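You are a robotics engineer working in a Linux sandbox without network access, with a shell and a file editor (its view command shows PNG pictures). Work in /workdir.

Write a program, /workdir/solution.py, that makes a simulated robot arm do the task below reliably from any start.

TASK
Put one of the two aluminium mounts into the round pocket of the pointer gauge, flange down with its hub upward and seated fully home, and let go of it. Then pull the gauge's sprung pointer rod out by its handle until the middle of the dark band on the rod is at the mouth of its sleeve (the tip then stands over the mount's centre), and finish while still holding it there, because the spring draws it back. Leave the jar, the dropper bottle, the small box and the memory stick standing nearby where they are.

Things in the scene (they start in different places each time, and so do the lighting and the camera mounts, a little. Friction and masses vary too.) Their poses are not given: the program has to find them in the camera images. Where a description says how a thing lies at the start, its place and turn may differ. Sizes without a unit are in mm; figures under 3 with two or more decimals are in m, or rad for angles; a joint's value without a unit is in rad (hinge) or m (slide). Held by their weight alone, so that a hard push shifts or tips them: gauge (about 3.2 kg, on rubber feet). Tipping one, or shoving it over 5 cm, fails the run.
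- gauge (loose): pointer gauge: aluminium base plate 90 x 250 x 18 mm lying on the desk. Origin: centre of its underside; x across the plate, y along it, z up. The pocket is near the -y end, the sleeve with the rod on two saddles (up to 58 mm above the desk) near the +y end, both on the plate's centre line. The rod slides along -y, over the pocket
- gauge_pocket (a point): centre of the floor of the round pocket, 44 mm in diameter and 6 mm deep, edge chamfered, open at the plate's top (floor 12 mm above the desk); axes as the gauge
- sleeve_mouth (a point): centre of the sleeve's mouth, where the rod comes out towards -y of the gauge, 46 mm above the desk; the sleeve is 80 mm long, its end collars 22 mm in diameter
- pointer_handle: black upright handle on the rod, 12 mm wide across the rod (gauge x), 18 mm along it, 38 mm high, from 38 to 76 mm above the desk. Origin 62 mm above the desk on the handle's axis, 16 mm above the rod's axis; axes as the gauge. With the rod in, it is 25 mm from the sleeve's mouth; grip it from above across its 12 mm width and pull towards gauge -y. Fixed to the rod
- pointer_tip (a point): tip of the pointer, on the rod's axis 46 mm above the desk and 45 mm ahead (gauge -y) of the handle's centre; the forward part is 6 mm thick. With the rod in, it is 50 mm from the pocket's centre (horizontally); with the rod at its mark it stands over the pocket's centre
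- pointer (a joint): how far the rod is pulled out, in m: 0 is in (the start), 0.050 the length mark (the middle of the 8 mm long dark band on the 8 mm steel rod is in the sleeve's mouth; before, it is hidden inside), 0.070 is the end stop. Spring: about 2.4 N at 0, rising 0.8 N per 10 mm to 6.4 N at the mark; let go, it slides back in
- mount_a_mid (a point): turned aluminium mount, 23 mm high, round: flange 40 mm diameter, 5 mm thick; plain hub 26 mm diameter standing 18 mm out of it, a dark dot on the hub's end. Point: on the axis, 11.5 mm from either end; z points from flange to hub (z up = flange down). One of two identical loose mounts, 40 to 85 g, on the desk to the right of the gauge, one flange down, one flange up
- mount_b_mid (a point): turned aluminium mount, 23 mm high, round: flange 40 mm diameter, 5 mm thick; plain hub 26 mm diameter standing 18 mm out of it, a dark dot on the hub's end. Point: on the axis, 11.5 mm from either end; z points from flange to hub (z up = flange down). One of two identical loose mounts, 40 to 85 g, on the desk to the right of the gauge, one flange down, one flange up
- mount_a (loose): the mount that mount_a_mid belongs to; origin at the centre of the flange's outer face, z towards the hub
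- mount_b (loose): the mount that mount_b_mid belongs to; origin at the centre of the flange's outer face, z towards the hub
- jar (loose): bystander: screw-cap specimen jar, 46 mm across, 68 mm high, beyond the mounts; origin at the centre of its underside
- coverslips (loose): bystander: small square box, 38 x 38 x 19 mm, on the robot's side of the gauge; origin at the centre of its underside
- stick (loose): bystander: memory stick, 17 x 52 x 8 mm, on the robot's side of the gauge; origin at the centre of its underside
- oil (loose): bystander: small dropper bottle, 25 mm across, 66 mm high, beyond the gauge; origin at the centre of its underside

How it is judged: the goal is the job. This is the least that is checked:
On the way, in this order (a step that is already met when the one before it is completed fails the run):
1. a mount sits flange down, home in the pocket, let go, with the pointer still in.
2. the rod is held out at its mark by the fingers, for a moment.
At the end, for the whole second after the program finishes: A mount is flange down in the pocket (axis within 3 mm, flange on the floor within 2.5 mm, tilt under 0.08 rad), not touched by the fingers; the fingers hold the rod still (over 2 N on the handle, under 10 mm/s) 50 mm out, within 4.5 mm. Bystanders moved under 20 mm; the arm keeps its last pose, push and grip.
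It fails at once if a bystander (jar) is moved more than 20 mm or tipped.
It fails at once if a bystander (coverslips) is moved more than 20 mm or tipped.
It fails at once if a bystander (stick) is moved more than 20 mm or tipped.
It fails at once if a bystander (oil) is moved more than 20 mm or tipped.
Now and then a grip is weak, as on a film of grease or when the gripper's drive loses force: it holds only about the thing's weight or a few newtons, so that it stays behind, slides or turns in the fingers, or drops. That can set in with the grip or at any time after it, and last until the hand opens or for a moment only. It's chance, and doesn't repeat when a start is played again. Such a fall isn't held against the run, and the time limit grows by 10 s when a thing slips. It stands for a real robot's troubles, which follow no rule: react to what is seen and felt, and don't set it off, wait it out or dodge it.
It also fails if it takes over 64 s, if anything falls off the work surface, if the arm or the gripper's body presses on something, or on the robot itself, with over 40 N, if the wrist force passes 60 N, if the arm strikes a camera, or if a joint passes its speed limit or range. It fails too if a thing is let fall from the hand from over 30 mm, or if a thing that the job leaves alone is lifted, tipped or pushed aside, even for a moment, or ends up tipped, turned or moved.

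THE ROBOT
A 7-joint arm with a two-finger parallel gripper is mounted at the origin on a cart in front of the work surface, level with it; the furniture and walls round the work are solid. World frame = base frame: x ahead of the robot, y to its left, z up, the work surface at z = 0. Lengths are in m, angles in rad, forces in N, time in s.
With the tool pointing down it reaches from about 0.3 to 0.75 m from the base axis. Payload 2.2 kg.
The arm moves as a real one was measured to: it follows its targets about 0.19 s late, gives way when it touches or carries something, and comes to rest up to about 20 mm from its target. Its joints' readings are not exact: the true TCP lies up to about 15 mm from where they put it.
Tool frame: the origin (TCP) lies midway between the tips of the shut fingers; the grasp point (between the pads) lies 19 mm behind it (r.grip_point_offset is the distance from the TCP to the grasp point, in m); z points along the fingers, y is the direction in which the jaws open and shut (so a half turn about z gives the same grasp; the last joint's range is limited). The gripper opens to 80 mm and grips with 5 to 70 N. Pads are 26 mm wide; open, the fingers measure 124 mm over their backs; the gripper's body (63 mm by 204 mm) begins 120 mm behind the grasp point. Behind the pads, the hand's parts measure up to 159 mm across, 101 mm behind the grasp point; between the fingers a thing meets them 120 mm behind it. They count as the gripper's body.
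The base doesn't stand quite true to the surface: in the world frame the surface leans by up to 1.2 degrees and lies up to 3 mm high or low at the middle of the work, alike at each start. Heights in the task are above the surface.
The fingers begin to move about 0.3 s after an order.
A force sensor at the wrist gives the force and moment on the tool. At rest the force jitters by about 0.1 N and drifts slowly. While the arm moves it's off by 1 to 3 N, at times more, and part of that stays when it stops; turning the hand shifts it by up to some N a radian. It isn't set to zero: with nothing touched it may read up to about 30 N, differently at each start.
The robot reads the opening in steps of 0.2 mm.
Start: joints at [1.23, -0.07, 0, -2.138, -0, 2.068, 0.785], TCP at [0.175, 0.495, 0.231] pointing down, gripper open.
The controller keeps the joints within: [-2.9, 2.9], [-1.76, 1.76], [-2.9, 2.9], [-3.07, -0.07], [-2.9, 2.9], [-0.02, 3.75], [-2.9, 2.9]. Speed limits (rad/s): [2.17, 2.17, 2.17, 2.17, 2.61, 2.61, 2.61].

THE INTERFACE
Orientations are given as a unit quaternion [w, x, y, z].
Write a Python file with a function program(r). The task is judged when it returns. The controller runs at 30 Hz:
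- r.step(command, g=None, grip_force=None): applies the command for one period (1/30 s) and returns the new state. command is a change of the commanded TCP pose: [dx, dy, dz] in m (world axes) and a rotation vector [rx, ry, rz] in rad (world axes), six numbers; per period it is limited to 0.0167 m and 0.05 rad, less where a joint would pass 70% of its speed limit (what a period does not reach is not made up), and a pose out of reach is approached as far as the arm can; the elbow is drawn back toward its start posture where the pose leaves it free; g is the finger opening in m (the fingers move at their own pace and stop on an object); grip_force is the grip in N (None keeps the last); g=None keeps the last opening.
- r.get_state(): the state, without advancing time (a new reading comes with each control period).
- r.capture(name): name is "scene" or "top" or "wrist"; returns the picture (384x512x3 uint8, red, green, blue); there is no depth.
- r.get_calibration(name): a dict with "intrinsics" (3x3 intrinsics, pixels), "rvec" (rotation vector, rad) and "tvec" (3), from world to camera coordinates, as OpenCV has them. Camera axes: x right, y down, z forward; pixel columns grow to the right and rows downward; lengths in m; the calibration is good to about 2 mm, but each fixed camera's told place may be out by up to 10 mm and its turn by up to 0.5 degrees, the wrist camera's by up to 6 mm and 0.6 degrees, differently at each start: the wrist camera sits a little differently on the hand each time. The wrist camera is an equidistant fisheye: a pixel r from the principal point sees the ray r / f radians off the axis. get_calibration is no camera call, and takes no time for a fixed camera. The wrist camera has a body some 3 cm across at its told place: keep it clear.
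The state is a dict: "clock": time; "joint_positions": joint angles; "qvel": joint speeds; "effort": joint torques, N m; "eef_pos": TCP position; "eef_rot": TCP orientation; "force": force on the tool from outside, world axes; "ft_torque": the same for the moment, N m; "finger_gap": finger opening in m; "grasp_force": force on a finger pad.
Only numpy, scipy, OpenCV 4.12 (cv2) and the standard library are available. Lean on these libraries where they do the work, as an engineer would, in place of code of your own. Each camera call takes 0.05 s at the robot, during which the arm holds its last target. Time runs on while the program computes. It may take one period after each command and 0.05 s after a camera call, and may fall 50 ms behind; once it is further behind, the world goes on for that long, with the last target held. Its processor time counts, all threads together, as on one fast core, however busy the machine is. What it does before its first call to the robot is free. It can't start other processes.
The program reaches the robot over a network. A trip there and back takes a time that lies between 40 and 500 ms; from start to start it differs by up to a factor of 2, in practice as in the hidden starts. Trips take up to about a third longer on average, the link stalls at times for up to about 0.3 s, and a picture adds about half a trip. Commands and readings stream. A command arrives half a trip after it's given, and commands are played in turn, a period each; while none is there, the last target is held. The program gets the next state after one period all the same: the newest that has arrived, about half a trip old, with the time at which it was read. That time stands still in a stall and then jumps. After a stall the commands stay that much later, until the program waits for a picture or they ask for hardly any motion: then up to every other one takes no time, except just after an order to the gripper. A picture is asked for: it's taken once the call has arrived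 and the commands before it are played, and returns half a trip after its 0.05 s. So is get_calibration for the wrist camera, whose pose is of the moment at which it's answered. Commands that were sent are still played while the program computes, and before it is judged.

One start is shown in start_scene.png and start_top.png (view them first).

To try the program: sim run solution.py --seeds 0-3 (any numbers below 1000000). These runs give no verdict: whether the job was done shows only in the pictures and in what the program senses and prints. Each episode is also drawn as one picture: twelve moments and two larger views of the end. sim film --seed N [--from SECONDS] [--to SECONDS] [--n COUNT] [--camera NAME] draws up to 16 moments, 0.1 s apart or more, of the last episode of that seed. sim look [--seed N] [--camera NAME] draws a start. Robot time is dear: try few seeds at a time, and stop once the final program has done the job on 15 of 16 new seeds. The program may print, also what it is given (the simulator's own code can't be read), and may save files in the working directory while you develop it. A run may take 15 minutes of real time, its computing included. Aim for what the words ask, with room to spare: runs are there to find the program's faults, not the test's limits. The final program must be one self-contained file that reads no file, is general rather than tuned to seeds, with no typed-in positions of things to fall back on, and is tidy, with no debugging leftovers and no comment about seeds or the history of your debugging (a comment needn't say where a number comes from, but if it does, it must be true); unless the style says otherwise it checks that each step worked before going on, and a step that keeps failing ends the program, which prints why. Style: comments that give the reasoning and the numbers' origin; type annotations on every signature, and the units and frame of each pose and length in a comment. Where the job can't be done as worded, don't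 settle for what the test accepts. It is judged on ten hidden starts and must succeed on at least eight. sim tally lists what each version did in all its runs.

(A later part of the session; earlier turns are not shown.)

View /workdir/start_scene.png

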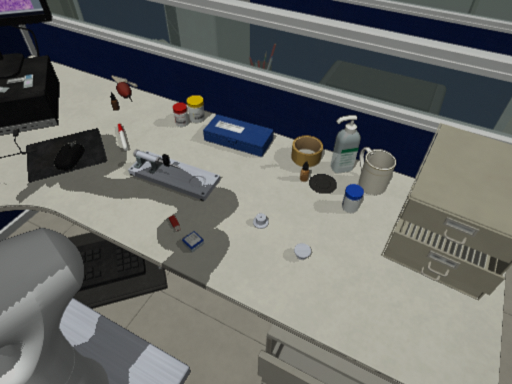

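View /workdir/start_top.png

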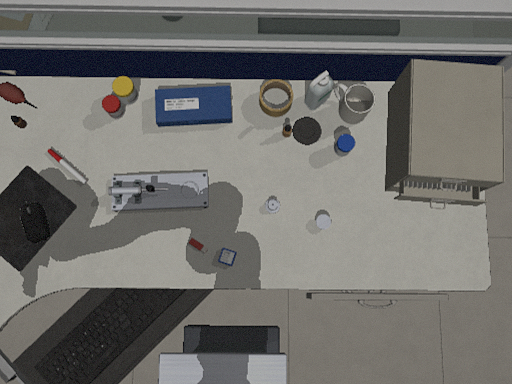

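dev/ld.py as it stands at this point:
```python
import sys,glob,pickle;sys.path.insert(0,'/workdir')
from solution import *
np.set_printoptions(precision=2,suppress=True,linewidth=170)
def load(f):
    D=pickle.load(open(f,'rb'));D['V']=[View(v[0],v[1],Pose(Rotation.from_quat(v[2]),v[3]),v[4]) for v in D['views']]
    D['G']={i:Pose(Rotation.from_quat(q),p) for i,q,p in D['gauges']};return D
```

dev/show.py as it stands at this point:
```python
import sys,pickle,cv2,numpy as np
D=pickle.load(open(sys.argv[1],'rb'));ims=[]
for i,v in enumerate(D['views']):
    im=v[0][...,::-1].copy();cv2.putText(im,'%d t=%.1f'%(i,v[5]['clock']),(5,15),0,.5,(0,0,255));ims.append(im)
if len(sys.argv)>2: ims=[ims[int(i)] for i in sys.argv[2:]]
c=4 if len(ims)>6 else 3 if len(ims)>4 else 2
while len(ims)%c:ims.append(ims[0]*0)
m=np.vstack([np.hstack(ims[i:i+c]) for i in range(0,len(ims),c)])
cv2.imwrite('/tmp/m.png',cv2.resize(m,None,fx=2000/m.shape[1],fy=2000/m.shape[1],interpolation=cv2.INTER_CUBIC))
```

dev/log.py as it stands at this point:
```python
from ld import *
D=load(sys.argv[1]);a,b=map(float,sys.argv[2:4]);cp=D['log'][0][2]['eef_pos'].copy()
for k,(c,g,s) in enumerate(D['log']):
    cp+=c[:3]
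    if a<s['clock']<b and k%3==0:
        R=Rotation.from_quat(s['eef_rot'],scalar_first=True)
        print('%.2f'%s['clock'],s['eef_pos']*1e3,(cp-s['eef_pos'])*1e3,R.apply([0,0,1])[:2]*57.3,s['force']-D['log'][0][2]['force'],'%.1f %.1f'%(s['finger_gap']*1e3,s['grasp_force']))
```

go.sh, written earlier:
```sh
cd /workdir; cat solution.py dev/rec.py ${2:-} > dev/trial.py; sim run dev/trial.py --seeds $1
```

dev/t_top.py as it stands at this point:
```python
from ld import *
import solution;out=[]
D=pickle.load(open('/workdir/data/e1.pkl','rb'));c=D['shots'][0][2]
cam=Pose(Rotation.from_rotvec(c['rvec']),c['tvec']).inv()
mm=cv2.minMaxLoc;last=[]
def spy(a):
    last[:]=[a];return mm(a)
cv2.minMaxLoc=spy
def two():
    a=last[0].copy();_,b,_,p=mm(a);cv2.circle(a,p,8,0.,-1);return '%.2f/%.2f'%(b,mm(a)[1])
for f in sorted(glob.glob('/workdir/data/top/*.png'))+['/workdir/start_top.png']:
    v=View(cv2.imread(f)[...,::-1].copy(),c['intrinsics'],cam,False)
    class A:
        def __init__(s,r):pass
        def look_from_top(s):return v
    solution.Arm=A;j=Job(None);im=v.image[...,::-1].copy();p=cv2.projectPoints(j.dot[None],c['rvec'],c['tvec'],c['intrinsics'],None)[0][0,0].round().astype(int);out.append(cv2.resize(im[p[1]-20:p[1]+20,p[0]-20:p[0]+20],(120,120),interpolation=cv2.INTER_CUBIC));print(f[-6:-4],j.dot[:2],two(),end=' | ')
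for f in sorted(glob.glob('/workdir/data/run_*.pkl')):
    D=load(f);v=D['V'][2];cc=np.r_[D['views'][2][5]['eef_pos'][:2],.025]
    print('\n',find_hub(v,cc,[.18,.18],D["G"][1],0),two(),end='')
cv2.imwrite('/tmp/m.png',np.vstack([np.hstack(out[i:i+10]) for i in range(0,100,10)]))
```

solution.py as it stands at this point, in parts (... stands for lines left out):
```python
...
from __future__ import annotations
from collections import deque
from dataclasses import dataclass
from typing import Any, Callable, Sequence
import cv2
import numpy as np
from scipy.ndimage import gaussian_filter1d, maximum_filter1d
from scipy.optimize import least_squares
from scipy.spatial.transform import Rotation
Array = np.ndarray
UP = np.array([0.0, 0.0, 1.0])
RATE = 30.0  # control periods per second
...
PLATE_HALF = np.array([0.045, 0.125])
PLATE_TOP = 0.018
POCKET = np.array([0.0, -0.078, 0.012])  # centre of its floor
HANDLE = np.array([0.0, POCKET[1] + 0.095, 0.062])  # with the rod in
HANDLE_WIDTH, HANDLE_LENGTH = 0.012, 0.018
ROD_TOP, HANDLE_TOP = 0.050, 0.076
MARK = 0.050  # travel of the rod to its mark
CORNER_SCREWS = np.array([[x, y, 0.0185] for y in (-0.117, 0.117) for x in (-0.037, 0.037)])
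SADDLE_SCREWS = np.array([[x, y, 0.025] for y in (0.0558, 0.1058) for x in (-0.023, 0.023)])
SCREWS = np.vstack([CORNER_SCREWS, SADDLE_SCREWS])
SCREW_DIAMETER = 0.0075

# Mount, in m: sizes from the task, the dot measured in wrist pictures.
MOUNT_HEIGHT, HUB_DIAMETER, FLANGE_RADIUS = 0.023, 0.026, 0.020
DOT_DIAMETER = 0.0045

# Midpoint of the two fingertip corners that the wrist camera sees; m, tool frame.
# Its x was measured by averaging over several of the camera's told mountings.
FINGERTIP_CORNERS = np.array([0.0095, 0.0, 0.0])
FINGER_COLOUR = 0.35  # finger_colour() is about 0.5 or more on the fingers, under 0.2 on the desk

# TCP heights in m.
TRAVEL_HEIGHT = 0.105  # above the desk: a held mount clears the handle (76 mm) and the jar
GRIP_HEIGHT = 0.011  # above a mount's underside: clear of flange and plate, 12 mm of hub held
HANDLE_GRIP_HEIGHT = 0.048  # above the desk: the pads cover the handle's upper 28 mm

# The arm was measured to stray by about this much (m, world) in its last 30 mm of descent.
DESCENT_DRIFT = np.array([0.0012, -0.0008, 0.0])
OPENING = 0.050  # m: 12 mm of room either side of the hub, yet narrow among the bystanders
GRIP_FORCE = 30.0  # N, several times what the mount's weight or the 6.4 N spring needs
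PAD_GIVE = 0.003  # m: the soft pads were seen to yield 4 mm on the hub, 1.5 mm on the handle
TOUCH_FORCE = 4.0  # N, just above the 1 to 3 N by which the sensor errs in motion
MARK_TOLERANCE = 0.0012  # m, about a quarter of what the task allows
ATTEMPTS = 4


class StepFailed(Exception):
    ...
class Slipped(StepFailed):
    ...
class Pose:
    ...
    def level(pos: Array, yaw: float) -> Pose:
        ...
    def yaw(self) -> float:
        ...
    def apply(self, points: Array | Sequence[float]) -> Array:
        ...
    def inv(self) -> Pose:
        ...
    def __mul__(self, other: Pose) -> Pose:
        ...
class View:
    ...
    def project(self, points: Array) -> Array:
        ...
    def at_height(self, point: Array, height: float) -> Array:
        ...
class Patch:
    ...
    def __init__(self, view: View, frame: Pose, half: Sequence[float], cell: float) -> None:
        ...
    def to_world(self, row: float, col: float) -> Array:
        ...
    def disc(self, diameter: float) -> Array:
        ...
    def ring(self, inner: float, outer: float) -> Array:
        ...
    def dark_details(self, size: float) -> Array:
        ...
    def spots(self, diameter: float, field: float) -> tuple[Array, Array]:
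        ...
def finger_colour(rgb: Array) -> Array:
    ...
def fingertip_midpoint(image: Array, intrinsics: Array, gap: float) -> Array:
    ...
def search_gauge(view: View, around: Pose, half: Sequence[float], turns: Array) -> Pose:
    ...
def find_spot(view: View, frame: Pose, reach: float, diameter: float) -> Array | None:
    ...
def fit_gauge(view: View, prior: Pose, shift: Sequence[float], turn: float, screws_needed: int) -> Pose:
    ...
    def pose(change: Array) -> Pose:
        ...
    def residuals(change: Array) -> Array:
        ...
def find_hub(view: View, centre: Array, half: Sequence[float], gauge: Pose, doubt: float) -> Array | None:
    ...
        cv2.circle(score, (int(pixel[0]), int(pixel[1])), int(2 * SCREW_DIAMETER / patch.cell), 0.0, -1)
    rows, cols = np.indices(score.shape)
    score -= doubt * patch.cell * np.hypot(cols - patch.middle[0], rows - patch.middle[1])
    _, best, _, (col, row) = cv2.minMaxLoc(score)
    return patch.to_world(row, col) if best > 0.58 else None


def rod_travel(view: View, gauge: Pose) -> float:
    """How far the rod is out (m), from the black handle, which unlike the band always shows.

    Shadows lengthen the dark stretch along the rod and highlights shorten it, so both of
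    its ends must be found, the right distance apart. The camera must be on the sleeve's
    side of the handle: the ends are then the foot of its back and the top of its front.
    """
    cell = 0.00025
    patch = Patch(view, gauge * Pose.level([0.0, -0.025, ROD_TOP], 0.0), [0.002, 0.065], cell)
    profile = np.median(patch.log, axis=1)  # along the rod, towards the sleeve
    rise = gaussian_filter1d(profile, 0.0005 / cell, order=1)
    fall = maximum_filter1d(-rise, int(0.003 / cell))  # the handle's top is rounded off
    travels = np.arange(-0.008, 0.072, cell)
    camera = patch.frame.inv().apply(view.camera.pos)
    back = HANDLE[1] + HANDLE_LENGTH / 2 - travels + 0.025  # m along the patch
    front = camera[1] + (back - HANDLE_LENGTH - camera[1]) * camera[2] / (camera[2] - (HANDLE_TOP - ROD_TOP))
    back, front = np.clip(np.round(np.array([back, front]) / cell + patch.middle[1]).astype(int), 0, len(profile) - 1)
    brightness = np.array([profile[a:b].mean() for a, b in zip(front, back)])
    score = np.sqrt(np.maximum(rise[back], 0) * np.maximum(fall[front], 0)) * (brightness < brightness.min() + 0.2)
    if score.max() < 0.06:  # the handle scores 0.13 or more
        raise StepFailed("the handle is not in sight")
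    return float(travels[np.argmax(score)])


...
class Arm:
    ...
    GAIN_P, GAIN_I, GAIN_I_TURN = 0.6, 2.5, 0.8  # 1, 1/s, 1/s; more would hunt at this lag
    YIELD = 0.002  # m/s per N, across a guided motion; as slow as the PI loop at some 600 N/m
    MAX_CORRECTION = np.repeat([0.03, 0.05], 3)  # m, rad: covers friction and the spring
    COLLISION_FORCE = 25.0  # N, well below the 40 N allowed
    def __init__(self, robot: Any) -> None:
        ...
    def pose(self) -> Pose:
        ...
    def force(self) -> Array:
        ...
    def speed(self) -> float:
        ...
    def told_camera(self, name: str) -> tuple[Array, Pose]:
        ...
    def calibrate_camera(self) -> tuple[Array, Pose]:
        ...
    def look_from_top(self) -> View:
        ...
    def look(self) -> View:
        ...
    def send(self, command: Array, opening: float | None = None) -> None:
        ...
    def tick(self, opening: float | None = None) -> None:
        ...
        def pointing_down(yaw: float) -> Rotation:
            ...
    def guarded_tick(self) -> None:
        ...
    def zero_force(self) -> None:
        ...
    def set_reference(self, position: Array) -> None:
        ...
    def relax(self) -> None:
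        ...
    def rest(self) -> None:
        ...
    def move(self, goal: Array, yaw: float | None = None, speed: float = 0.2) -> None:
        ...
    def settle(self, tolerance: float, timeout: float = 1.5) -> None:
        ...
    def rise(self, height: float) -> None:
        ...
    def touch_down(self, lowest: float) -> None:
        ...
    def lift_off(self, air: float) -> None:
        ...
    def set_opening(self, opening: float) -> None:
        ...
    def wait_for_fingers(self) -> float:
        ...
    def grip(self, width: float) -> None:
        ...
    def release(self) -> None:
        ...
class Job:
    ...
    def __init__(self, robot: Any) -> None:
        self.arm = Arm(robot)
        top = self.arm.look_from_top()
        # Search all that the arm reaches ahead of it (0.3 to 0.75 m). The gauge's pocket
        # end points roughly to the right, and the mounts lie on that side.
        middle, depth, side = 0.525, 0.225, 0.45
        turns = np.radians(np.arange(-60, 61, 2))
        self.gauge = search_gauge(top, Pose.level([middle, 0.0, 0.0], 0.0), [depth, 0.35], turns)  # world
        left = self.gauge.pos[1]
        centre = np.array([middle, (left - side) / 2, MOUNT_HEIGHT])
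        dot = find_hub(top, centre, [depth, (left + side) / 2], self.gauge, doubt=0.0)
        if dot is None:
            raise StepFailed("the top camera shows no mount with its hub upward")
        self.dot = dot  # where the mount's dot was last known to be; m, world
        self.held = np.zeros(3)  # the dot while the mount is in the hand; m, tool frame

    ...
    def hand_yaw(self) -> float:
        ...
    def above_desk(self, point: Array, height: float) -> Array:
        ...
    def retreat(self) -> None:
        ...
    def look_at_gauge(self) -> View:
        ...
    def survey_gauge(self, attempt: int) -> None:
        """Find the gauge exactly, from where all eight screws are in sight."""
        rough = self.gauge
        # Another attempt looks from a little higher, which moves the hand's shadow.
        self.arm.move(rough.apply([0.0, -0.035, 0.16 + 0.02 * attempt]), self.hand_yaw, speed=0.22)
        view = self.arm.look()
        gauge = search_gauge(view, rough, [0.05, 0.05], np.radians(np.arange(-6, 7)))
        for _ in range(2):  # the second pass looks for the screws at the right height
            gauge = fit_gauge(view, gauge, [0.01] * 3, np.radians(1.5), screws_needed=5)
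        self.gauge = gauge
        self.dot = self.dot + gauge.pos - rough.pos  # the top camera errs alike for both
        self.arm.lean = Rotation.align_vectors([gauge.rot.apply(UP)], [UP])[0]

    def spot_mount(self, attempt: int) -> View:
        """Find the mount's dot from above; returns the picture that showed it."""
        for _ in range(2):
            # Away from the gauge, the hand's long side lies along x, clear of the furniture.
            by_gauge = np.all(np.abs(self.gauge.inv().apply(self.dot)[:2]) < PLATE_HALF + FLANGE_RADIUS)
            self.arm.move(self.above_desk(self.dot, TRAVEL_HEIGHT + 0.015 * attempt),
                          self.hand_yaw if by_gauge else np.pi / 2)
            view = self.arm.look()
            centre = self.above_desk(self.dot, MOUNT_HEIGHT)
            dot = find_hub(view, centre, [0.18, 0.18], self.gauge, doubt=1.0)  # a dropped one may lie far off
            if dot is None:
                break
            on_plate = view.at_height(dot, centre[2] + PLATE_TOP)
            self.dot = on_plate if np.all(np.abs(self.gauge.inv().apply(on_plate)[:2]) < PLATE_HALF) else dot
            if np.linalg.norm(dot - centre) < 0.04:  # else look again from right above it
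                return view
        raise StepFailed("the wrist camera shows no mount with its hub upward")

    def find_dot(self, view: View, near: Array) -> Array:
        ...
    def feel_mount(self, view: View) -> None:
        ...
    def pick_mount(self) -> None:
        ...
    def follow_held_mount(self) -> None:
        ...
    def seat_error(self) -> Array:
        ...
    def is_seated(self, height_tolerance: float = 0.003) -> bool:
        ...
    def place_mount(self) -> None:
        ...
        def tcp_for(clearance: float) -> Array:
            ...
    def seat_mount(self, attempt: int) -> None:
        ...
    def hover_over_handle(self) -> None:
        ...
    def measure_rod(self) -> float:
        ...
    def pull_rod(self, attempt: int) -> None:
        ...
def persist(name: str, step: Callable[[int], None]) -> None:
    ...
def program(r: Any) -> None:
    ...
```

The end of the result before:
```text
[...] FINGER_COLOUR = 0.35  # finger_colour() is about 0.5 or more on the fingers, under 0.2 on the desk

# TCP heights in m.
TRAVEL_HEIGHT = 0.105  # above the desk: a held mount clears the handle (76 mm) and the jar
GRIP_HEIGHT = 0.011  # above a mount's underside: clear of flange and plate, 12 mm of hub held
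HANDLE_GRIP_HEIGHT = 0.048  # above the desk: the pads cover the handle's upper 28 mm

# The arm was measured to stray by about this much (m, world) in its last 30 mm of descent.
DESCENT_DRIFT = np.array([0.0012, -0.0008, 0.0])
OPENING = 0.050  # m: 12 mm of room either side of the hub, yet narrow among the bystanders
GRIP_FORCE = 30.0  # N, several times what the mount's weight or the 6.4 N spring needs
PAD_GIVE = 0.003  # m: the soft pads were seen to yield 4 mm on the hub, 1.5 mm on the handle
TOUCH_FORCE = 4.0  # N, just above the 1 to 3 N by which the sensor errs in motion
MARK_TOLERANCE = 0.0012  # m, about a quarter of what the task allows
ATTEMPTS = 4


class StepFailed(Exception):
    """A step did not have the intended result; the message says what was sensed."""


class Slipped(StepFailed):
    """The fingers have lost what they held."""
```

```bash
cd /workdir; python3 - <<'E'
s=open('solution.py').read()
s=s.replace('''# Its x was measured by averaging over several of the camera's told mountings.
FINGERTIP_CORNERS = np.array([0.0095, 0.0, 0.0])''','''# x is from averaging over the camera's told mountings, z from seen against touched heights.
FINGERTIP_CORNERS = np.array([0.0095, 0.0, -0.0008])''')
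open('solution.py','w').write(s)
E
cd dev; python3 - <<'E'
from ld import *
import solution
D=pickle.load(open('/workdir/data/e1.pkl','rb'));c=D['shots'][0][2]
cam=Pose(Rotation.from_rotvec(c['rvec']),c['tvec']).inv();R=[]
for f in sorted(glob.glob('/workdir/data/top/*.png')):
    v=View(cv2.imread(f)[...,::-1].copy(),c['intrinsics'],cam,False)
    class A:
        def __init__(s,r):pass
        def look_from_top(s):return v
    solution.Arm=A;j=Job(None)
    p=Patch(v,Pose.level([.65,-.25,.068],0),[.15,.17],.001);b=(p.rgb[...,2].astype(float)>1.7*p.rgb[...,0])&(p.rgb[...,2]>60)
    _,_,_,(col,row)=cv2.minMaxLoc(cv2.filter2D(b.astype('f4'),-1,p.ring(0,.024).astype('f4')));jar=p.to_world(row,col)
    d=(jar-j.dot)[:2]*1e3;k=j.gauge.inv().apply(jar)[:2]-POCKET[:2]
    R.append((np.hypot(max(abs(d[0])-45,0),max(abs(d[1])-13,0))-23,f[-6:-4],d,j.dot[:2],np.linalg.norm(k)*1e3))
for r in sorted(R,key=lambda r:r[0])[:8]:print(*r)
print(min(r[4] for r in R),[r[1] for r in sorted(R,key=lambda r:r[4])[:4]])
E
```

```text
-2.3844718719116393 32 [ 64. -21.] [ 0.62 -0.26] 284.8915091582591
7.594117081556671 45 [ 75. -19.] [ 0.58 -0.25] 216.8559335340094
9.000000000000071 46 [77. -4.] [ 0.61 -0.26] 340.344808832881
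13.000000000000071 37 [81.  2.] [ 0.59 -0.25] 274.16917327347875
17.85339643163107 24 [ 83. -28.] [ 0.6  -0.24] 147.22092242612803
18.484937025383083 75 [ 56. -53.] [ 0.58 -0.18] 183.8912963508331
20.289721643826695 36 [ 88. -18.] [ 0.55 -0.27] 228.20975011174903
22.694638635183438 23 [ 87. -31.] [ 0.59 -0.24] 428.6510110376519
120.2499590726763 ['15', '09', '60', '24']
```

```bash
cd /workdir; python3 - <<'E'
s=open('solution.py').read()
def rep(a,b):
    global s
    assert s.count(a)==1,(s.count(a),a); s=s.replace(a,b)
rep('''DOT_DIAMETER = 0.0045
''','''DOT_DIAMETER = 0.0045

JAR_RADIUS, JAR_HEIGHT = 0.023, 0.068  # m, from the task
''')
rep('''GRIP_FORCE = 30.0''','''FINGERS_HALF = np.array([0.013, OPENING / 2 + 0.022])  # m, tool x and y: the open fingers' outline
GRIP_FORCE = 30.0''')
rep('''def rod_travel(''','''def find_jar(view: View, near: Array) -> Array | None:
    """The centre (m, world) of the jar's blue cap, if it is within 0.12 m of near (m, world)."""
    patch = Patch(view, Pose.level(np.r_[near[:2], JAR_HEIGHT], 0.0), [0.12 + JAR_RADIUS] * 2, 0.002)
    blue = (patch.rgb[..., 2] > 1.5 * patch.rgb[..., 0]).astype(np.float32)
    cap = patch.ring(0.0, JAR_RADIUS)
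    _, share, _, (col, row) = cv2.minMaxLoc(cv2.filter2D(blue, -1, cap / cap.sum()))
    return patch.to_world(row, col) if share > 0.7 else None


def rod_travel(''')
rep('''        self.held = np.zeros(3)''','''        self.jar = find_jar(top, dot)  # the one tall thing that can stand by a mount; m, world
        self.held = np.zeros(3)''')
rep('''        self.dot = self.dot + gauge.pos - rough.pos  # the top camera errs alike for both
''','''        top_error = gauge.pos - rough.pos  # about the same for all that the top camera saw
        self.dot = self.dot + top_error
        self.jar = None if self.jar is None else self.jar + top_error
''')
rep('''            # Away from the gauge, the hand's long side lies along x, clear of the furniture.
            by_gauge = np.all(np.abs(self.gauge.inv().apply(self.dot)[:2]) < PLATE_HALF + FLANGE_RADIUS)
            self.arm.move(self.above_desk(self.dot, TRAVEL_HEIGHT + 0.015 * attempt),
                          self.hand_yaw if by_gauge else np.pi / 2)
''','''            # Another attempt looks from a little higher, which moves the hand's shadow.
            self.arm.move(self.above_desk(self.dot, TRAVEL_HEIGHT + 0.015 * attempt), self.picking_yaw())
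''')
rep('''    def spot_mount(''','''    def picking_yaw(self) -> float:
        """The hand's yaw (rad) for taking the mount where it is."""
        if np.all(np.abs(self.gauge.inv().apply(self.dot)[:2]) < PLATE_HALF + FLANGE_RADIUS):
            return self.hand_yaw

        def room(yaw: float) -> float:
            """The gap (m) between the open fingers and the jar; 12 mm is as good as more."""
            if self.jar is None:
                return 0.012
            beyond = np.abs(Pose.level(self.dot, yaw).inv().apply(self.jar)[:2]) - FINGERS_HALF
            return min(float(np.linalg.norm(np.maximum(beyond, 0))) - JAR_RADIUS, 0.012)

        # The hand's long side lies along x, which keeps it clear of the furniture on the
        # right, and is turned no further from there than the jar requires.
        return float(max(np.radians([90, 105, 75, 120, 60, 135]), key=room))

    def spot_mount(''')
open('solution.py','w').write(s)
E
cd dev; python3 - <<'E'
from ld import *
import solution
D=pickle.load(open('/workdir/data/e1.pkl','rb'));c=D['shots'][0][2]
cam=Pose(Rotation.from_rotvec(c['rvec']),c['tvec']).inv();n=0
for f in sorted(glob.glob('/workdir/data/top/*.png')):
    v=View(cv2.imread(f)[...,::-1].copy(),c['intrinsics'],cam,False)
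    class A:
        def __init__(s,r):pass
        def look_from_top(s):return v
    solution.Arm=A;j=Job(None);y=np.degrees(j.picking_yaw());n+=find_jar(v,np.array([.66,-.26,0])) is not None
    if abs(y-90)>1:print(f[-6:-4],y,j.dot,(j.jar-j.dot)*1e3)
print('jar found',n)
E
cd ..; mv data/run_* data/old;  bash dev/go.sh 32,47,15 | sed 's/np.float64//; s/array//g'
```

```text
32 119.99999999999999 [ 0.62 -0.26  0.02] [ 64. -20.  45.]
37 119.99999999999999 [ 0.59 -0.25  0.02] [82.  4. 45.]
45 119.99999999999999 [ 0.58 -0.25  0.02] [ 76. -18.  45.]
46 135.0 [ 0.61 -0.26  0.02] [76. -2. 45.]
jar found 99
seed 32: ran (45.2 s, 0.25 s of it while the program computed)
  peaks (forces smoothed over 0.04 s; joint_speed as a share of its limit): {'wrist_N': 11.1, 'joint_speed': 0.47}
  printed:
       . survey_gauge 4.5 (([640.6,  39.1,   5.7]), ([-17.2,  -2.3,  -0.3]))
       . spot_mount 7.8 (([ 618.6, -297.9,   28.7]), ([-2., -2.]))
       . feel_mount 12.0 [ 619.4 -296.6   29.9]
    Seating the mount, attempt 1: it slipped out of the fingers.
       . spot_mount 17.8 (([ 633.8, -301.1,   28.7]), ([5., 0.]))
       . feel_mount 22.3 [ 634.3 -299.4   28.4]
       . follow_held_mount 30.3 (([-4.4, -0.6, 29.5]), ([ -1.5,   0. , -12.6]))
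       . follow_held_mount 33.0 (([ 1.9,  0.4, -2.4]), ([ -1.5,   0. , -12.6]))
    Mount seated, measured [ 1.6 -1.  -2.3] mm from the pocket's centre.
       . measure_rod 39.9 ((0.0), ([-5.2,  0.1,  3.4]))
       . measure_rod 42.3 ((48.5), ([ 2. ,  6. , -0.5]))
       . measure_rod 43.5 ((49.5), ([ 1.9,  6.3, -0.2]))
       . measure_rod 43.8 ((49.8), ([ 1.8,  6.4, -0.1]))
    Holding the rod 49.8 mm out.
    data/run_036dacbb.pkl
seed 47: ran (34.05 s, 0.35 s of it while the program computed)
  peaks (forces smoothed over 0.04 s; joint_speed as a share of its limit): {'wrist_N': 10.97, 'joint_speed': 0.29}
  printed:
       . survey_gauge 4.1 (([654.9, 148.1,   6.7]), ([-17. ,  -2.8,  -0.4]))
       . spot_mount 7.8 (([ 655.9, -274.9,   29.7]), ([-6., -1.]))
       . feel_mount 12.1 [ 656.1 -274.6   30.9]
       . follow_held_mount 19.6 (([ 0.4, -2.4, 31.2]), ([ -0.4,  -0.2, -12.3]))
       . follow_held_mount 22.2 (([ 1.9,  0.9, -1.5]), ([ -0.4,  -0.2, -12.3]))
    Mount seated, measured [ 1.7 -0.3 -1.3] mm from the pocket's centre.
       . measure_rod 28.8 ((0.3), ([-6.7, -1.2,  4.4]))
       . measure_rod 32.3 ((49.8), ([ 2.4,  5.9, -0.7]))
       . measure_rod 32.7 ((49.5), ([ 2.4,  5.9, -0.8]))
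    Holding the rod 49.5 mm out.
    data/run_037022de.pkl
seed 15: ran (34.21 s, 0.28 s of it while the program computed)
  peaks (forces smoothed over 0.04 s; joint_speed as a share of its limit): {'wrist_N': 9.53, 'joint_speed': 0.48}
  printed:
       . survey_gauge 5.0 (([ 639.8, -119.4,    5.7]), ([-14.3,  -1.8,  -1.2]))
       . spot_mount 7.4 (([ 438.8, -192.4,   28.7]), ([1., 3.]))
       . feel_mount 11.9 [ 440.6 -191.2   24.6]
       . follow_held_mount 18.2 (([ 2.5, -1.7, 30.5]), ([  0. ,  -0.2, -12. ]))
       . follow_held_mount 20.6 (([-0.1, -0.6, -0.3]), ([  0. ,  -0.2, -12. ]))
    Mount seated, measured [-0.1 -2.3 -0.8] mm from the pocket's centre.
       . measure_rod 28.4 ((0.3), ([-1.8,  0.4,  0.8]))
       . measure_rod 31.6 ((48.3), ([ 1.6,  6.2, -0.2]))
       . measure_rod 32.5 ((50.0), ([ 1.9,  6.4, -0.3]))
       . measure_rod 32.8 ((50.3), ([ 1.7,  6.4, -0.3]))
    Holding the rod 50.3 mm out.
    data/run_03e608f8.pkl
seed 15 drawn, picture: /workdir/pics/film_22_15.png
seed 32 drawn, picture: /workdir/pics/film_22_32.png
seed 47 drawn, picture: /workdir/pics/film_22_47.png
3 run
```

View /workdir/pics/film_22_32.png

```bash
cd /workdir; python3 dev/show.py data/run_036dacbb.pkl 2 3 4 5 6 7; python3 dev/log.py data/run_036dacbb.pkl 13.5 16.5; sed -n '/^class Job/,$p' solution.py
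```

View /tmp/m.png

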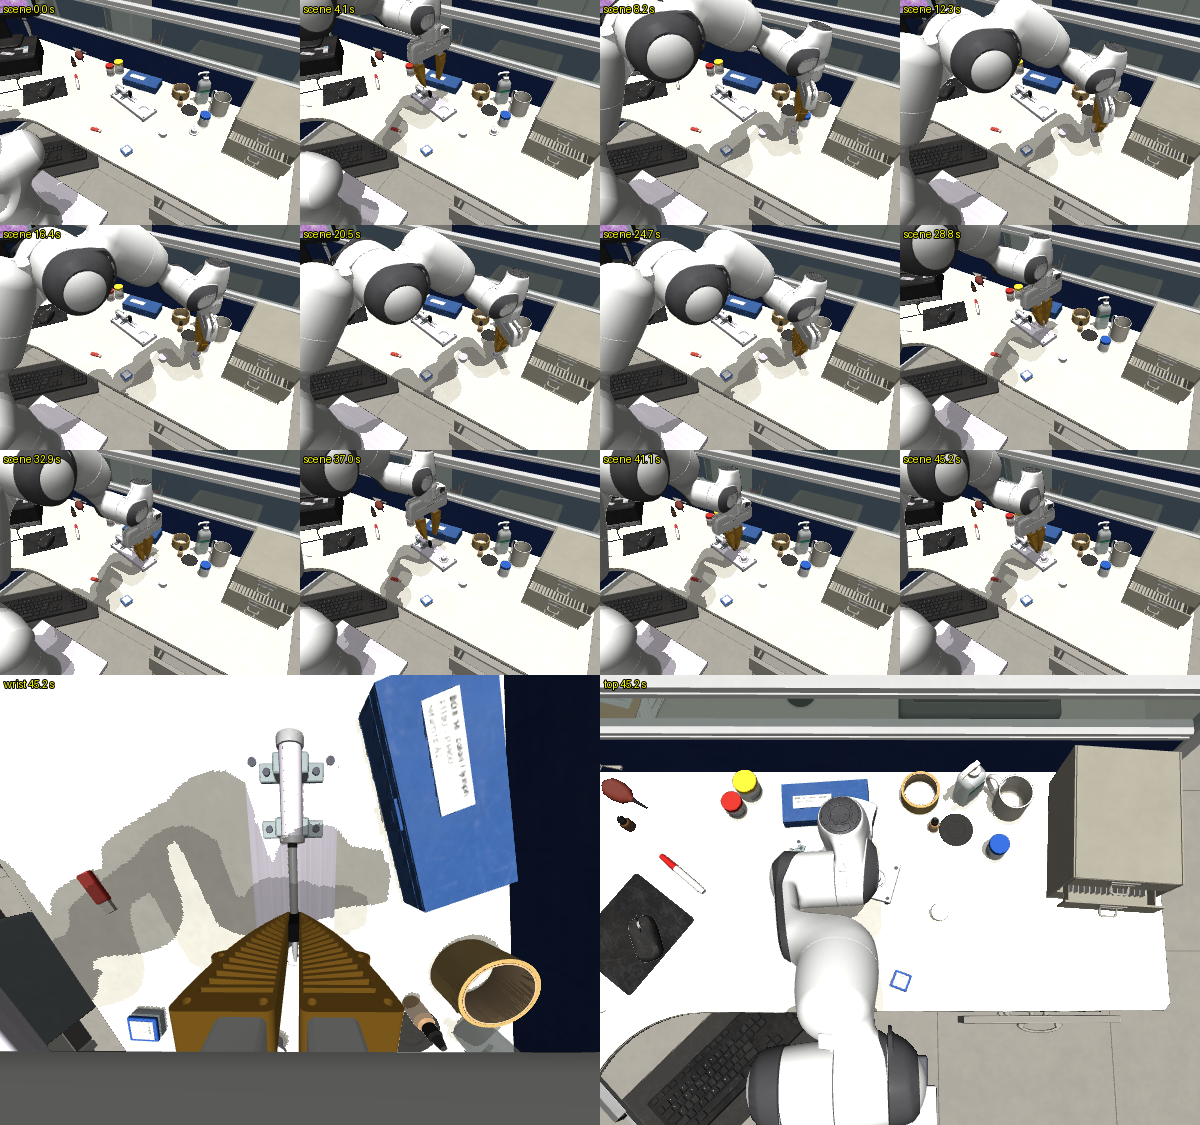

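```text
13.53 [ 617.99 -295.85   19.43] [ 9.39 -6.05 -0.38] [ 2.09 -0.84] [ 0.64  0.02 -0.3 ] 50.1 0.0
13.62 [ 618.62 -296.17   19.47] [ 8.52 -5.62 -1.  ] [ 2.14 -0.86] [ 0.39 -0.09  0.1 ] 50.1 0.0
13.73 [ 618.58 -296.23   18.76] [ 8.58 -5.58 -0.38] [ 2.1  -0.85] [0.58 0.07 0.06] 50.1 0.0
13.83 [ 618.18 -296.16   17.85] [ 8.97 -5.64  0.53] [ 2.03 -0.82] [ 0.14 -0.25  0.02] 50.1 0.0
13.93 [ 617.94 -296.12   17.26] [ 9.21 -5.69  1.12] [ 1.99 -0.8 ] [ 0.37 -0.11 -0.26] 50.1 0.0
14.03 [ 617.94 -296.12   17.1 ] [ 9.21 -5.69  1.28] [ 1.98 -0.79] [ 0.44 -0.25 -0.2 ] 48.4 0.0
14.13 [ 618.03 -296.13   17.16] [ 9.13 -5.67  1.22] [ 1.99 -0.8 ] [ 0.61 -0.18  0.1 ] 40.0 0.0
14.23 [ 618.11 -296.16   17.23] [ 9.04 -5.64  1.15] [ 2.  -0.8] [ 0.41 -0.01  0.05] 30.2 0.0
14.32 [ 618.22 -296.16   17.28] [ 8.94 -5.65  1.11] [ 2.01 -0.8 ] [0.47 0.08 0.01] 21.9 30.0
14.43 [ 618.21 -296.16   17.27] [ 8.95 -5.64  1.11] [ 2.01 -0.8 ] [ 0.31 -0.15 -0.03] 21.9 30.0
14.53 [ 618.21 -296.17   17.27] [ 8.94 -5.63  1.11] [ 2.01 -0.8 ] [ 0.26 -0.44 -0.02] 22.8 6.8
14.63 [ 618.2  -296.18   17.26] [ 8.95 -5.63  1.12] [ 2.01 -0.8 ] [ 0.47 -0.1   0.08] 23.2 5.0
14.88 [ 618.2  -296.17   17.26] [ 9.4  -5.71  3.48] [ 2.01 -0.79] [0.41 0.05 0.06] 23.2 4.9
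14.97 [ 618.23 -296.19   17.29] [ 9.68 -5.8   8.03] [ 2.02 -0.8 ] [ 0.07 -0.3  -0.17] 23.2 4.9
15.07 [ 618.69 -296.39   17.7 ] [ 9.34 -5.62 15.12] [ 2.06 -0.82] [ 0.29 -0.55 -0.72] 23.2 4.9
15.18 [ 620.33 -297.13   19.21] [ 7.1  -4.6  23.51] [ 2.24 -0.91] [ 0.32  0.33 -0.25] 23.0 4.9
15.28 [ 623.45 -298.58   22.16] [ 2.55 -2.48 31.97] [ 2.59 -1.07] [ 0.57  0.04 -0.16] 22.8 4.9
15.38 [ 627.16 -300.28   27.38] [-2.62 -0.1  38.94] [ 3.08 -1.31] [ 0.65 -0.31 -1.48] 21.3 4.9
15.47 [ 629.45 -301.44   36.06] [-5.96  1.56 38.44] [ 3.47 -1.48] [ 1.03 -1.96 -0.64] 5.4 0.0
15.57 [ 629.8  -301.4    47.94] [-6.31  1.52 26.56] [ 3.58 -1.5 ] [ 0.64 -1.17 -1.06] 0.6 0.0
15.67 [ 629.72 -301.14   59.53] [-6.23  1.26 14.97] [ 3.65 -1.49] [ 1.48 -0.3  -0.45] 0.4 0.0
15.78 [ 629.93 -301.08   68.5 ] [-6.44  1.2   5.99] [ 3.78 -1.52] [0.2  0.99 1.59] 0.4 0.0
15.88 [ 630.04 -301.09   70.74] [-6.55  1.21  3.75] [ 3.83 -1.53] [ 0.43 -0.09  0.47] 4.6 0.0
15.97 [ 629.66 -301.04   70.51] [-6.17  1.16  3.98] [ 3.77 -1.53] [ 0.57  0.02 -0.01] 13.7 0.0
16.07 [ 629.54 -301.08   70.48] [-6.05  1.2   4.02] [ 3.75 -1.53] [ 0.43 -0.26 -0.27] 23.6 0.0
16.17 [ 629.51 -301.11   70.47] [-6.02  1.23  4.03] [ 3.75 -1.53] [ 0.4  -0.11 -0.28] 32.7 0.0
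16.27 [ 629.5  -301.14   70.47] [-6.01  1.26  4.02] [ 3.75 -1.53] [ 0.59 -0.11 -0.  ] 43.7 0.0
16.38 [ 629.5  -301.13   70.47] [-7.73  3.32  5.87] [ 3.75 -1.53] [ 0.47 -0.03 -0.36] 49.3 0.0
16.48 [ 629.5  -301.13   70.48] [-10.25   4.44  13.01] [ 3.75 -1.53] [ 0.47 -0.18 -0.1 ] 49.9 0.0
class Job:
    """The task's steps, with what is known of the scene."""

    def __init__(self, robot: Any) -> None:
        self.arm = Arm(robot)
        top = self.arm.look_from_top()
        # Search all that the arm reaches ahead of it (0.3 to 0.75 m). The gauge's pocket
        # end points roughly to the right, and the mounts lie on that side.
        middle, depth, side = 0.525, 0.225, 0.45
        turns = np.radians(np.arange(-60, 61, 2))
        self.gauge = search_gauge(top, Pose.level([middle, 0.0, 0.0], 0.0), [depth, 0.35], turns)  # world
        left = self.gauge.pos[1]
        centre = np.array([middle, (left - side) / 2, MOUNT_HEIGHT])
        dot = find_hub(top, centre, [depth, (left + side) / 2], self.gauge, doubt=0.0)
        if dot is None:
            raise StepFailed("the top camera shows no mount with its hub upward")
        self.dot = dot  # where the mount's dot was last known to be; m, world
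        self.jar = find_jar(top, dot)  # the one tall thing that can stand by a mount; m, world
        self.held = np.zeros(3)  # the dot while the mount is in the hand; m, tool frame

    @property
    def hand_yaw(self) -> float:
        """The yaw (rad) that puts the jaws across the gauge and the camera towards its sleeve."""
        return self.gauge.yaw + np.pi / 2

    def above_desk(self, point: Array, height: float) -> Array:
        """The point (m, world) at height (m) above the desk, over the given one."""
        return np.r_[point[:2], self.gauge.pos[2] + height]

    def retreat(self) -> None:
        """Straight up to where the hand clears everything near the work."""
        self.arm.rise(self.gauge.pos[2] + TRAVEL_HEIGHT)

    def look_at_gauge(self) -> View:
        """Take a picture and refit the gauge.

        Between poses the readings were seen to shift it by up to 2.5 mm sideways, but
        only by about 0.4 mm in height and 0.1 degree; so even one screw is of use.
        """
        view = self.arm.look()
        try:
            self.gauge = fit_gauge(view, self.gauge, [0.002, 0.002, 0.0004], np.radians(0.1), screws_needed=1)
        except StepFailed as failure:
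            print(f"Keeping the gauge's last pose: {failure}.")
        return view

    def survey_gauge(self, attempt: int) -> None:
        """Find the gauge exactly, from where all eight screws are in sight."""
        rough = self.gauge
        # Another attempt looks from a little higher, which moves the hand's shadow.
        self.arm.move(rough.apply([0.0, -0.035, 0.16 + 0.02 * attempt]), self.hand_yaw, speed=0.22)
        view = self.arm.look()
        gauge = search_gauge(view, rough, [0.05, 0.05], np.radians(np.arange(-6, 7)))
        for _ in range(2):  # the second pass looks for the screws at the right height
            gauge = fit_gauge(view, gauge, [0.01] * 3, np.radians(1.5), screws_needed=5)
        self.gauge = gauge
        top_error = gauge.pos - rough.pos  # about the same for all that the top camera saw
        self.dot = self.dot + top_error
        self.jar = None if self.jar is None else self.jar + top_error
        self.arm.lean = Rotation.align_vectors([gauge.rot.apply(UP)], [UP])[0]

    def picking_yaw(self) -> float:
        """The hand's yaw (rad) for taking the mount where it is."""
        if np.all(np.abs(self.gauge.inv().apply(self.dot)[:2]) < PLATE_HALF + FLANGE_RADIUS):
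            return self.hand_yaw

        def room(yaw: float) -> float:
            """The gap (m) between the open fingers and the jar; 12 mm is as good as more."""
            if self.jar is None:
                return 0.012
            beyond = np.abs(Pose.level(self.dot, yaw).inv().apply(self.jar)[:2]) - FINGERS_HALF
            return min(float(np.linalg.norm(np.maximum(beyond, 0))) - JAR_RADIUS, 0.012)

        # The hand's long side lies along x, which keeps it clear of the furniture on the
        # right, and is turned no further from there than the jar requires.
        return float(max(np.radians([90, 105, 75, 120, 60, 135]), key=room))

    def spot_mount(self, attempt: int) -> View:
        """Find the mount's dot from above; returns the picture that showed it."""
        for _ in range(2):
            # Another attempt looks from a little higher, which moves the hand's shadow.
            self.arm.move(self.above_desk(self.dot, TRAVEL_HEIGHT + 0.015 * attempt), self.picking_yaw())
            view = self.arm.look()
            centre = self.above_desk(self.dot, MOUNT_HEIGHT)
            dot = find_hub(view, centre, [0.18, 0.18], self.gauge, doubt=1.0)  # a dropped one may lie far off
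            if dot is None:
                break
            on_plate = view.at_height(dot, centre[2] + PLATE_TOP)
            self.dot = on_plate if np.all(np.abs(self.gauge.inv().apply(on_plate)[:2]) < PLATE_HALF) else dot
            if np.linalg.norm(dot - centre) < 0.04:  # else look again from right above it
                return view
        raise StepFailed("the wrist camera shows no mount with its hub upward")

    def find_dot(self, view: View, near: Array) -> Array:
        """The mount's dot (m, world), within 10 mm of near (m, world) and at its height."""
        dot = find_spot(view, Pose.level(near, 0.0), 0.010, DOT_DIAMETER)
        if dot is None:
            raise StepFailed("the mount's dot is not where it should be")
        return dot

    def feel_mount(self, view: View) -> None:
        """Fix the dot seen in view: one picture gives no height, so the shut fingers feel for it.

        Leaves the open hand just above the hub.
        """
        arm = self.arm
        arm.set_opening(0.0)
        arm.move(self.dot + 0.02 * UP, speed=0.08)  # the desk's lean makes the height unsure by 10 mm
        arm.wait_for_fingers()
        arm.touch_down(self.dot[2] - 0.018)
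        self.dot = view.at_height(self.dot, arm.pose.pos[2])
        arm.lift_off(0.003)  # or the opening fingers would drag the mount along
        arm.release()
        by_pocket = np.linalg.norm(self.seat_error()) < FLANGE_RADIUS
        self.dot = self.find_dot(self.look_at_gauge() if by_pocket else arm.look(), self.dot)

    def pick_mount(self) -> None:
        """Grip the hub, and note where the dot is in the hand."""
        arm = self.arm
        arm.move(self.dot + (GRIP_HEIGHT - MOUNT_HEIGHT) * UP, speed=0.03)
        arm.settle(0.002)
        arm.grip(HUB_DIAMETER)
        view = arm.look()
        self.held = arm.pose.inv().apply(self.dot) * [1, 0, 1]  # the jaws centre it along y
        self.held = arm.pose.inv().apply(self.find_dot(view, arm.pose.apply(self.held)))

    def follow_held_mount(self) -> None:
        """Refit the gauge, and see whether the mount has slid in the fingers."""
        view = self.look_at_gauge()
        tool = self.arm.pose
        dot = find_spot(view, Pose.level(tool.apply(self.held), 0.0), 0.008, DOT_DIAMETER)
        if dot is not None:
            # Weight and touch-down act along the fingers, so a shift in the picture is taken
            # as a slide that way. Under 1 mm it may be a shadow's edge on the dot.
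            seen, camera = tool.inv().apply(dot), self.arm.camera.pos
            if abs(seen[0] - self.held[0]) > 0.001:
                slid = camera + (seen - camera) * (self.held[0] - camera[0]) / (seen[0] - camera[0])
                print(f"The mount has slid {(slid[2] - self.held[2]) * 1e3:.0f} mm in the fingers.")
                self.held = slid
        self.dot = tool.apply(self.held)

    def seat_error(self) -> Array:
        """How far the dot is from that of a seated mount; m, gauge axes."""
        return self.gauge.inv().apply(self.dot) - POCKET - MOUNT_HEIGHT * UP

    def is_seated(self, height_tolerance: float = 0.003) -> bool:
        """Whether the dot is that of a seated mount, to height_tolerance (m).

        Home, a mount has 2 mm of play; held level on the rim it is 6 mm higher.
        Both are measured to about 1 mm.
        """
        error = self.seat_error()
        return bool(np.linalg.norm(error[:2]) < 0.004 and -0.005 < error[2] < height_tolerance)

    def place_mount(self) -> None:
        """Carry the mount over, set it down in the pocket and let go."""
        arm = self.arm

        def tcp_for(clearance: float) -> Array:
            """The TCP (m, world) that centres the flange clearance (m) over the pocket's floor."""
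            return self.gauge.apply(POCKET + MOUNT_HEIGHT * UP) + clearance * UP - arm.pose.rot.apply(self.held)

        self.retreat()
        arm.move(self.above_desk(self.gauge.apply(POCKET), TRAVEL_HEIGHT), self.hand_yaw)
        arm.move(tcp_for(0.03) - DESCENT_DRIFT, speed=0.07)
        arm.settle(0.003, 0.6)
        self.follow_held_mount()
        for last_try in (False, True):
            # A long, steady descent keeps the joints sliding, and so the hand on its line.
            arm.move(tcp_for(0.022) - DESCENT_DRIFT, speed=0.03)
            arm.touch_down(tcp_for(-0.015)[2])
            self.follow_held_mount()
            if self.is_seated() or last_try:
                break
            print(f"The mount came down {np.round(self.seat_error() * 1e3, 1)} mm from home; aiming again.")
            arm.lift_off(0.008)
        arm.release()
        self.dot = self.find_dot(arm.look(), self.dot)  # left on the rim, it would have tipped

    def seat_mount(self, attempt: int) -> None:
        """Get the upright mount, wherever it now is, into the pocket; end above the handle."""
        arm = self.arm
        try:
            if arm.held_width is None:
                arm.release()
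                self.retreat()
                self.feel_mount(self.spot_mount(attempt))
                # A dropped one may have fallen in; leaning on the rim it is only 3 mm higher.
                if not self.is_seated(height_tolerance=0.0015):
                    self.pick_mount()
            if arm.held_width is not None:
                self.place_mount()
        except Slipped:
            self.dot = self.above_desk(arm.pose.pos, MOUNT_HEIGHT)
            raise
        if not self.is_seated():
            raise StepFailed(f"the mount is {np.round(self.seat_error() * 1e3, 1)} mm from home")
        left_at = self.dot
        self.retreat()
        self.hover_over_handle()
        self.dot = self.find_dot(self.look_at_gauge(), left_at)
        if np.linalg.norm(self.dot - left_at) > 0.005:  # more than the pocket's play allows
            raise StepFailed("the mount has moved since it was let go")
        print(f"Mount seated, measured {np.round(self.seat_error() * 1e3, 1)} mm from the pocket's centre.")

    def hover_over_handle(self) -> None:
        self.arm.move(self.gauge.apply([0.0, HANDLE[1], TRAVEL_HEIGHT]), self.hand_yaw, speed=0.12)
        self.arm.settle(0.003, 0.6)

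    def measure_rod(self) -> float:
        """How far the rod is out now, m."""
        view = self.look_at_gauge()
        return rod_travel(view, self.gauge)

    def pull_rod(self, attempt: int) -> None:
        """Grip the handle, pull the rod to its mark and keep it there."""
        arm = self.arm
        outward = self.gauge.rot.apply([0.0, -1.0, 0.0])
        if attempt > 0:
            if arm.held_width is not None:  # ease the rod back in, to spare it the snap
                arm.move(arm.target - outward * max(self.measure_rod() - 0.005, 0.0), speed=0.05)
                arm.rest()
            arm.relax()
            arm.release()
            self.retreat()
            self.hover_over_handle()
            self.look_at_gauge()
        arm.move(self.gauge.apply([0.0, HANDLE[1], HANDLE_GRIP_HEIGHT]), self.hand_yaw, speed=0.04)
        arm.settle(0.0015)
        arm.zero_force()
        arm.grip(HANDLE_WIDTH)
        # The rod now guides the hand, which yields across it so as not to load the gauge.
        arm.free = np.outer(np.r_[outward, 0, 0, 0], np.r_[outward, 0, 0, 0])
        travel = self.measure_rod()
        hand_at_zero = outward @ arm.pose.pos - travel
        for _ in range(5):
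            lead = outward @ (arm.target - arm.pose.pos)
            arm.move(arm.target + outward * (MARK - travel - lead), speed=0.04)
            arm.settle(0.0007, 2.0)
            travel = self.measure_rod()
            slip = outward @ arm.pose.pos - hand_at_zero - travel
            if slip > HANDLE_LENGTH / 2:  # the pads are about to lose it
                raise StepFailed(f"the handle has slid {slip * 1e3:.0f} mm in the fingers")
            if abs(travel - MARK) < MARK_TOLERANCE:
                again = self.measure_rod()  # a creeping handle shows in a second picture
                if abs(again - travel) < 0.001:
                    print(f"Holding the rod {again * 1e3:.1f} mm out.")
                    return
                travel = again
        raise StepFailed(f"the rod stays at {travel * 1e3:.1f} mm")


def persist(name: str, step: Callable[[int], None]) -> None:
    """Run a step, which is told the attempt's number, until it works or has failed too often."""
    for attempt in range(ATTEMPTS):
        try:
            step(attempt)
            return
        except StepFailed as failure:
            print(f"{name}, attempt {attempt + 1}: {failure}.")
    raise StepFailed(f"{name.lower()} failed {ATTEMPTS} times")


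def program(r: Any) -> None:
    cv2.setNumThreads(1)  # all threads' time counts, and the pictures are small
    try:
        job = Job(r)
        persist("Finding the gauge", job.survey_gauge)
        persist("Seating the mount", job.seat_mount)
        persist("Pulling the rod", job.pull_rod)
    except StepFailed as failure:
        print(f"Stopped: {failure}.")
```

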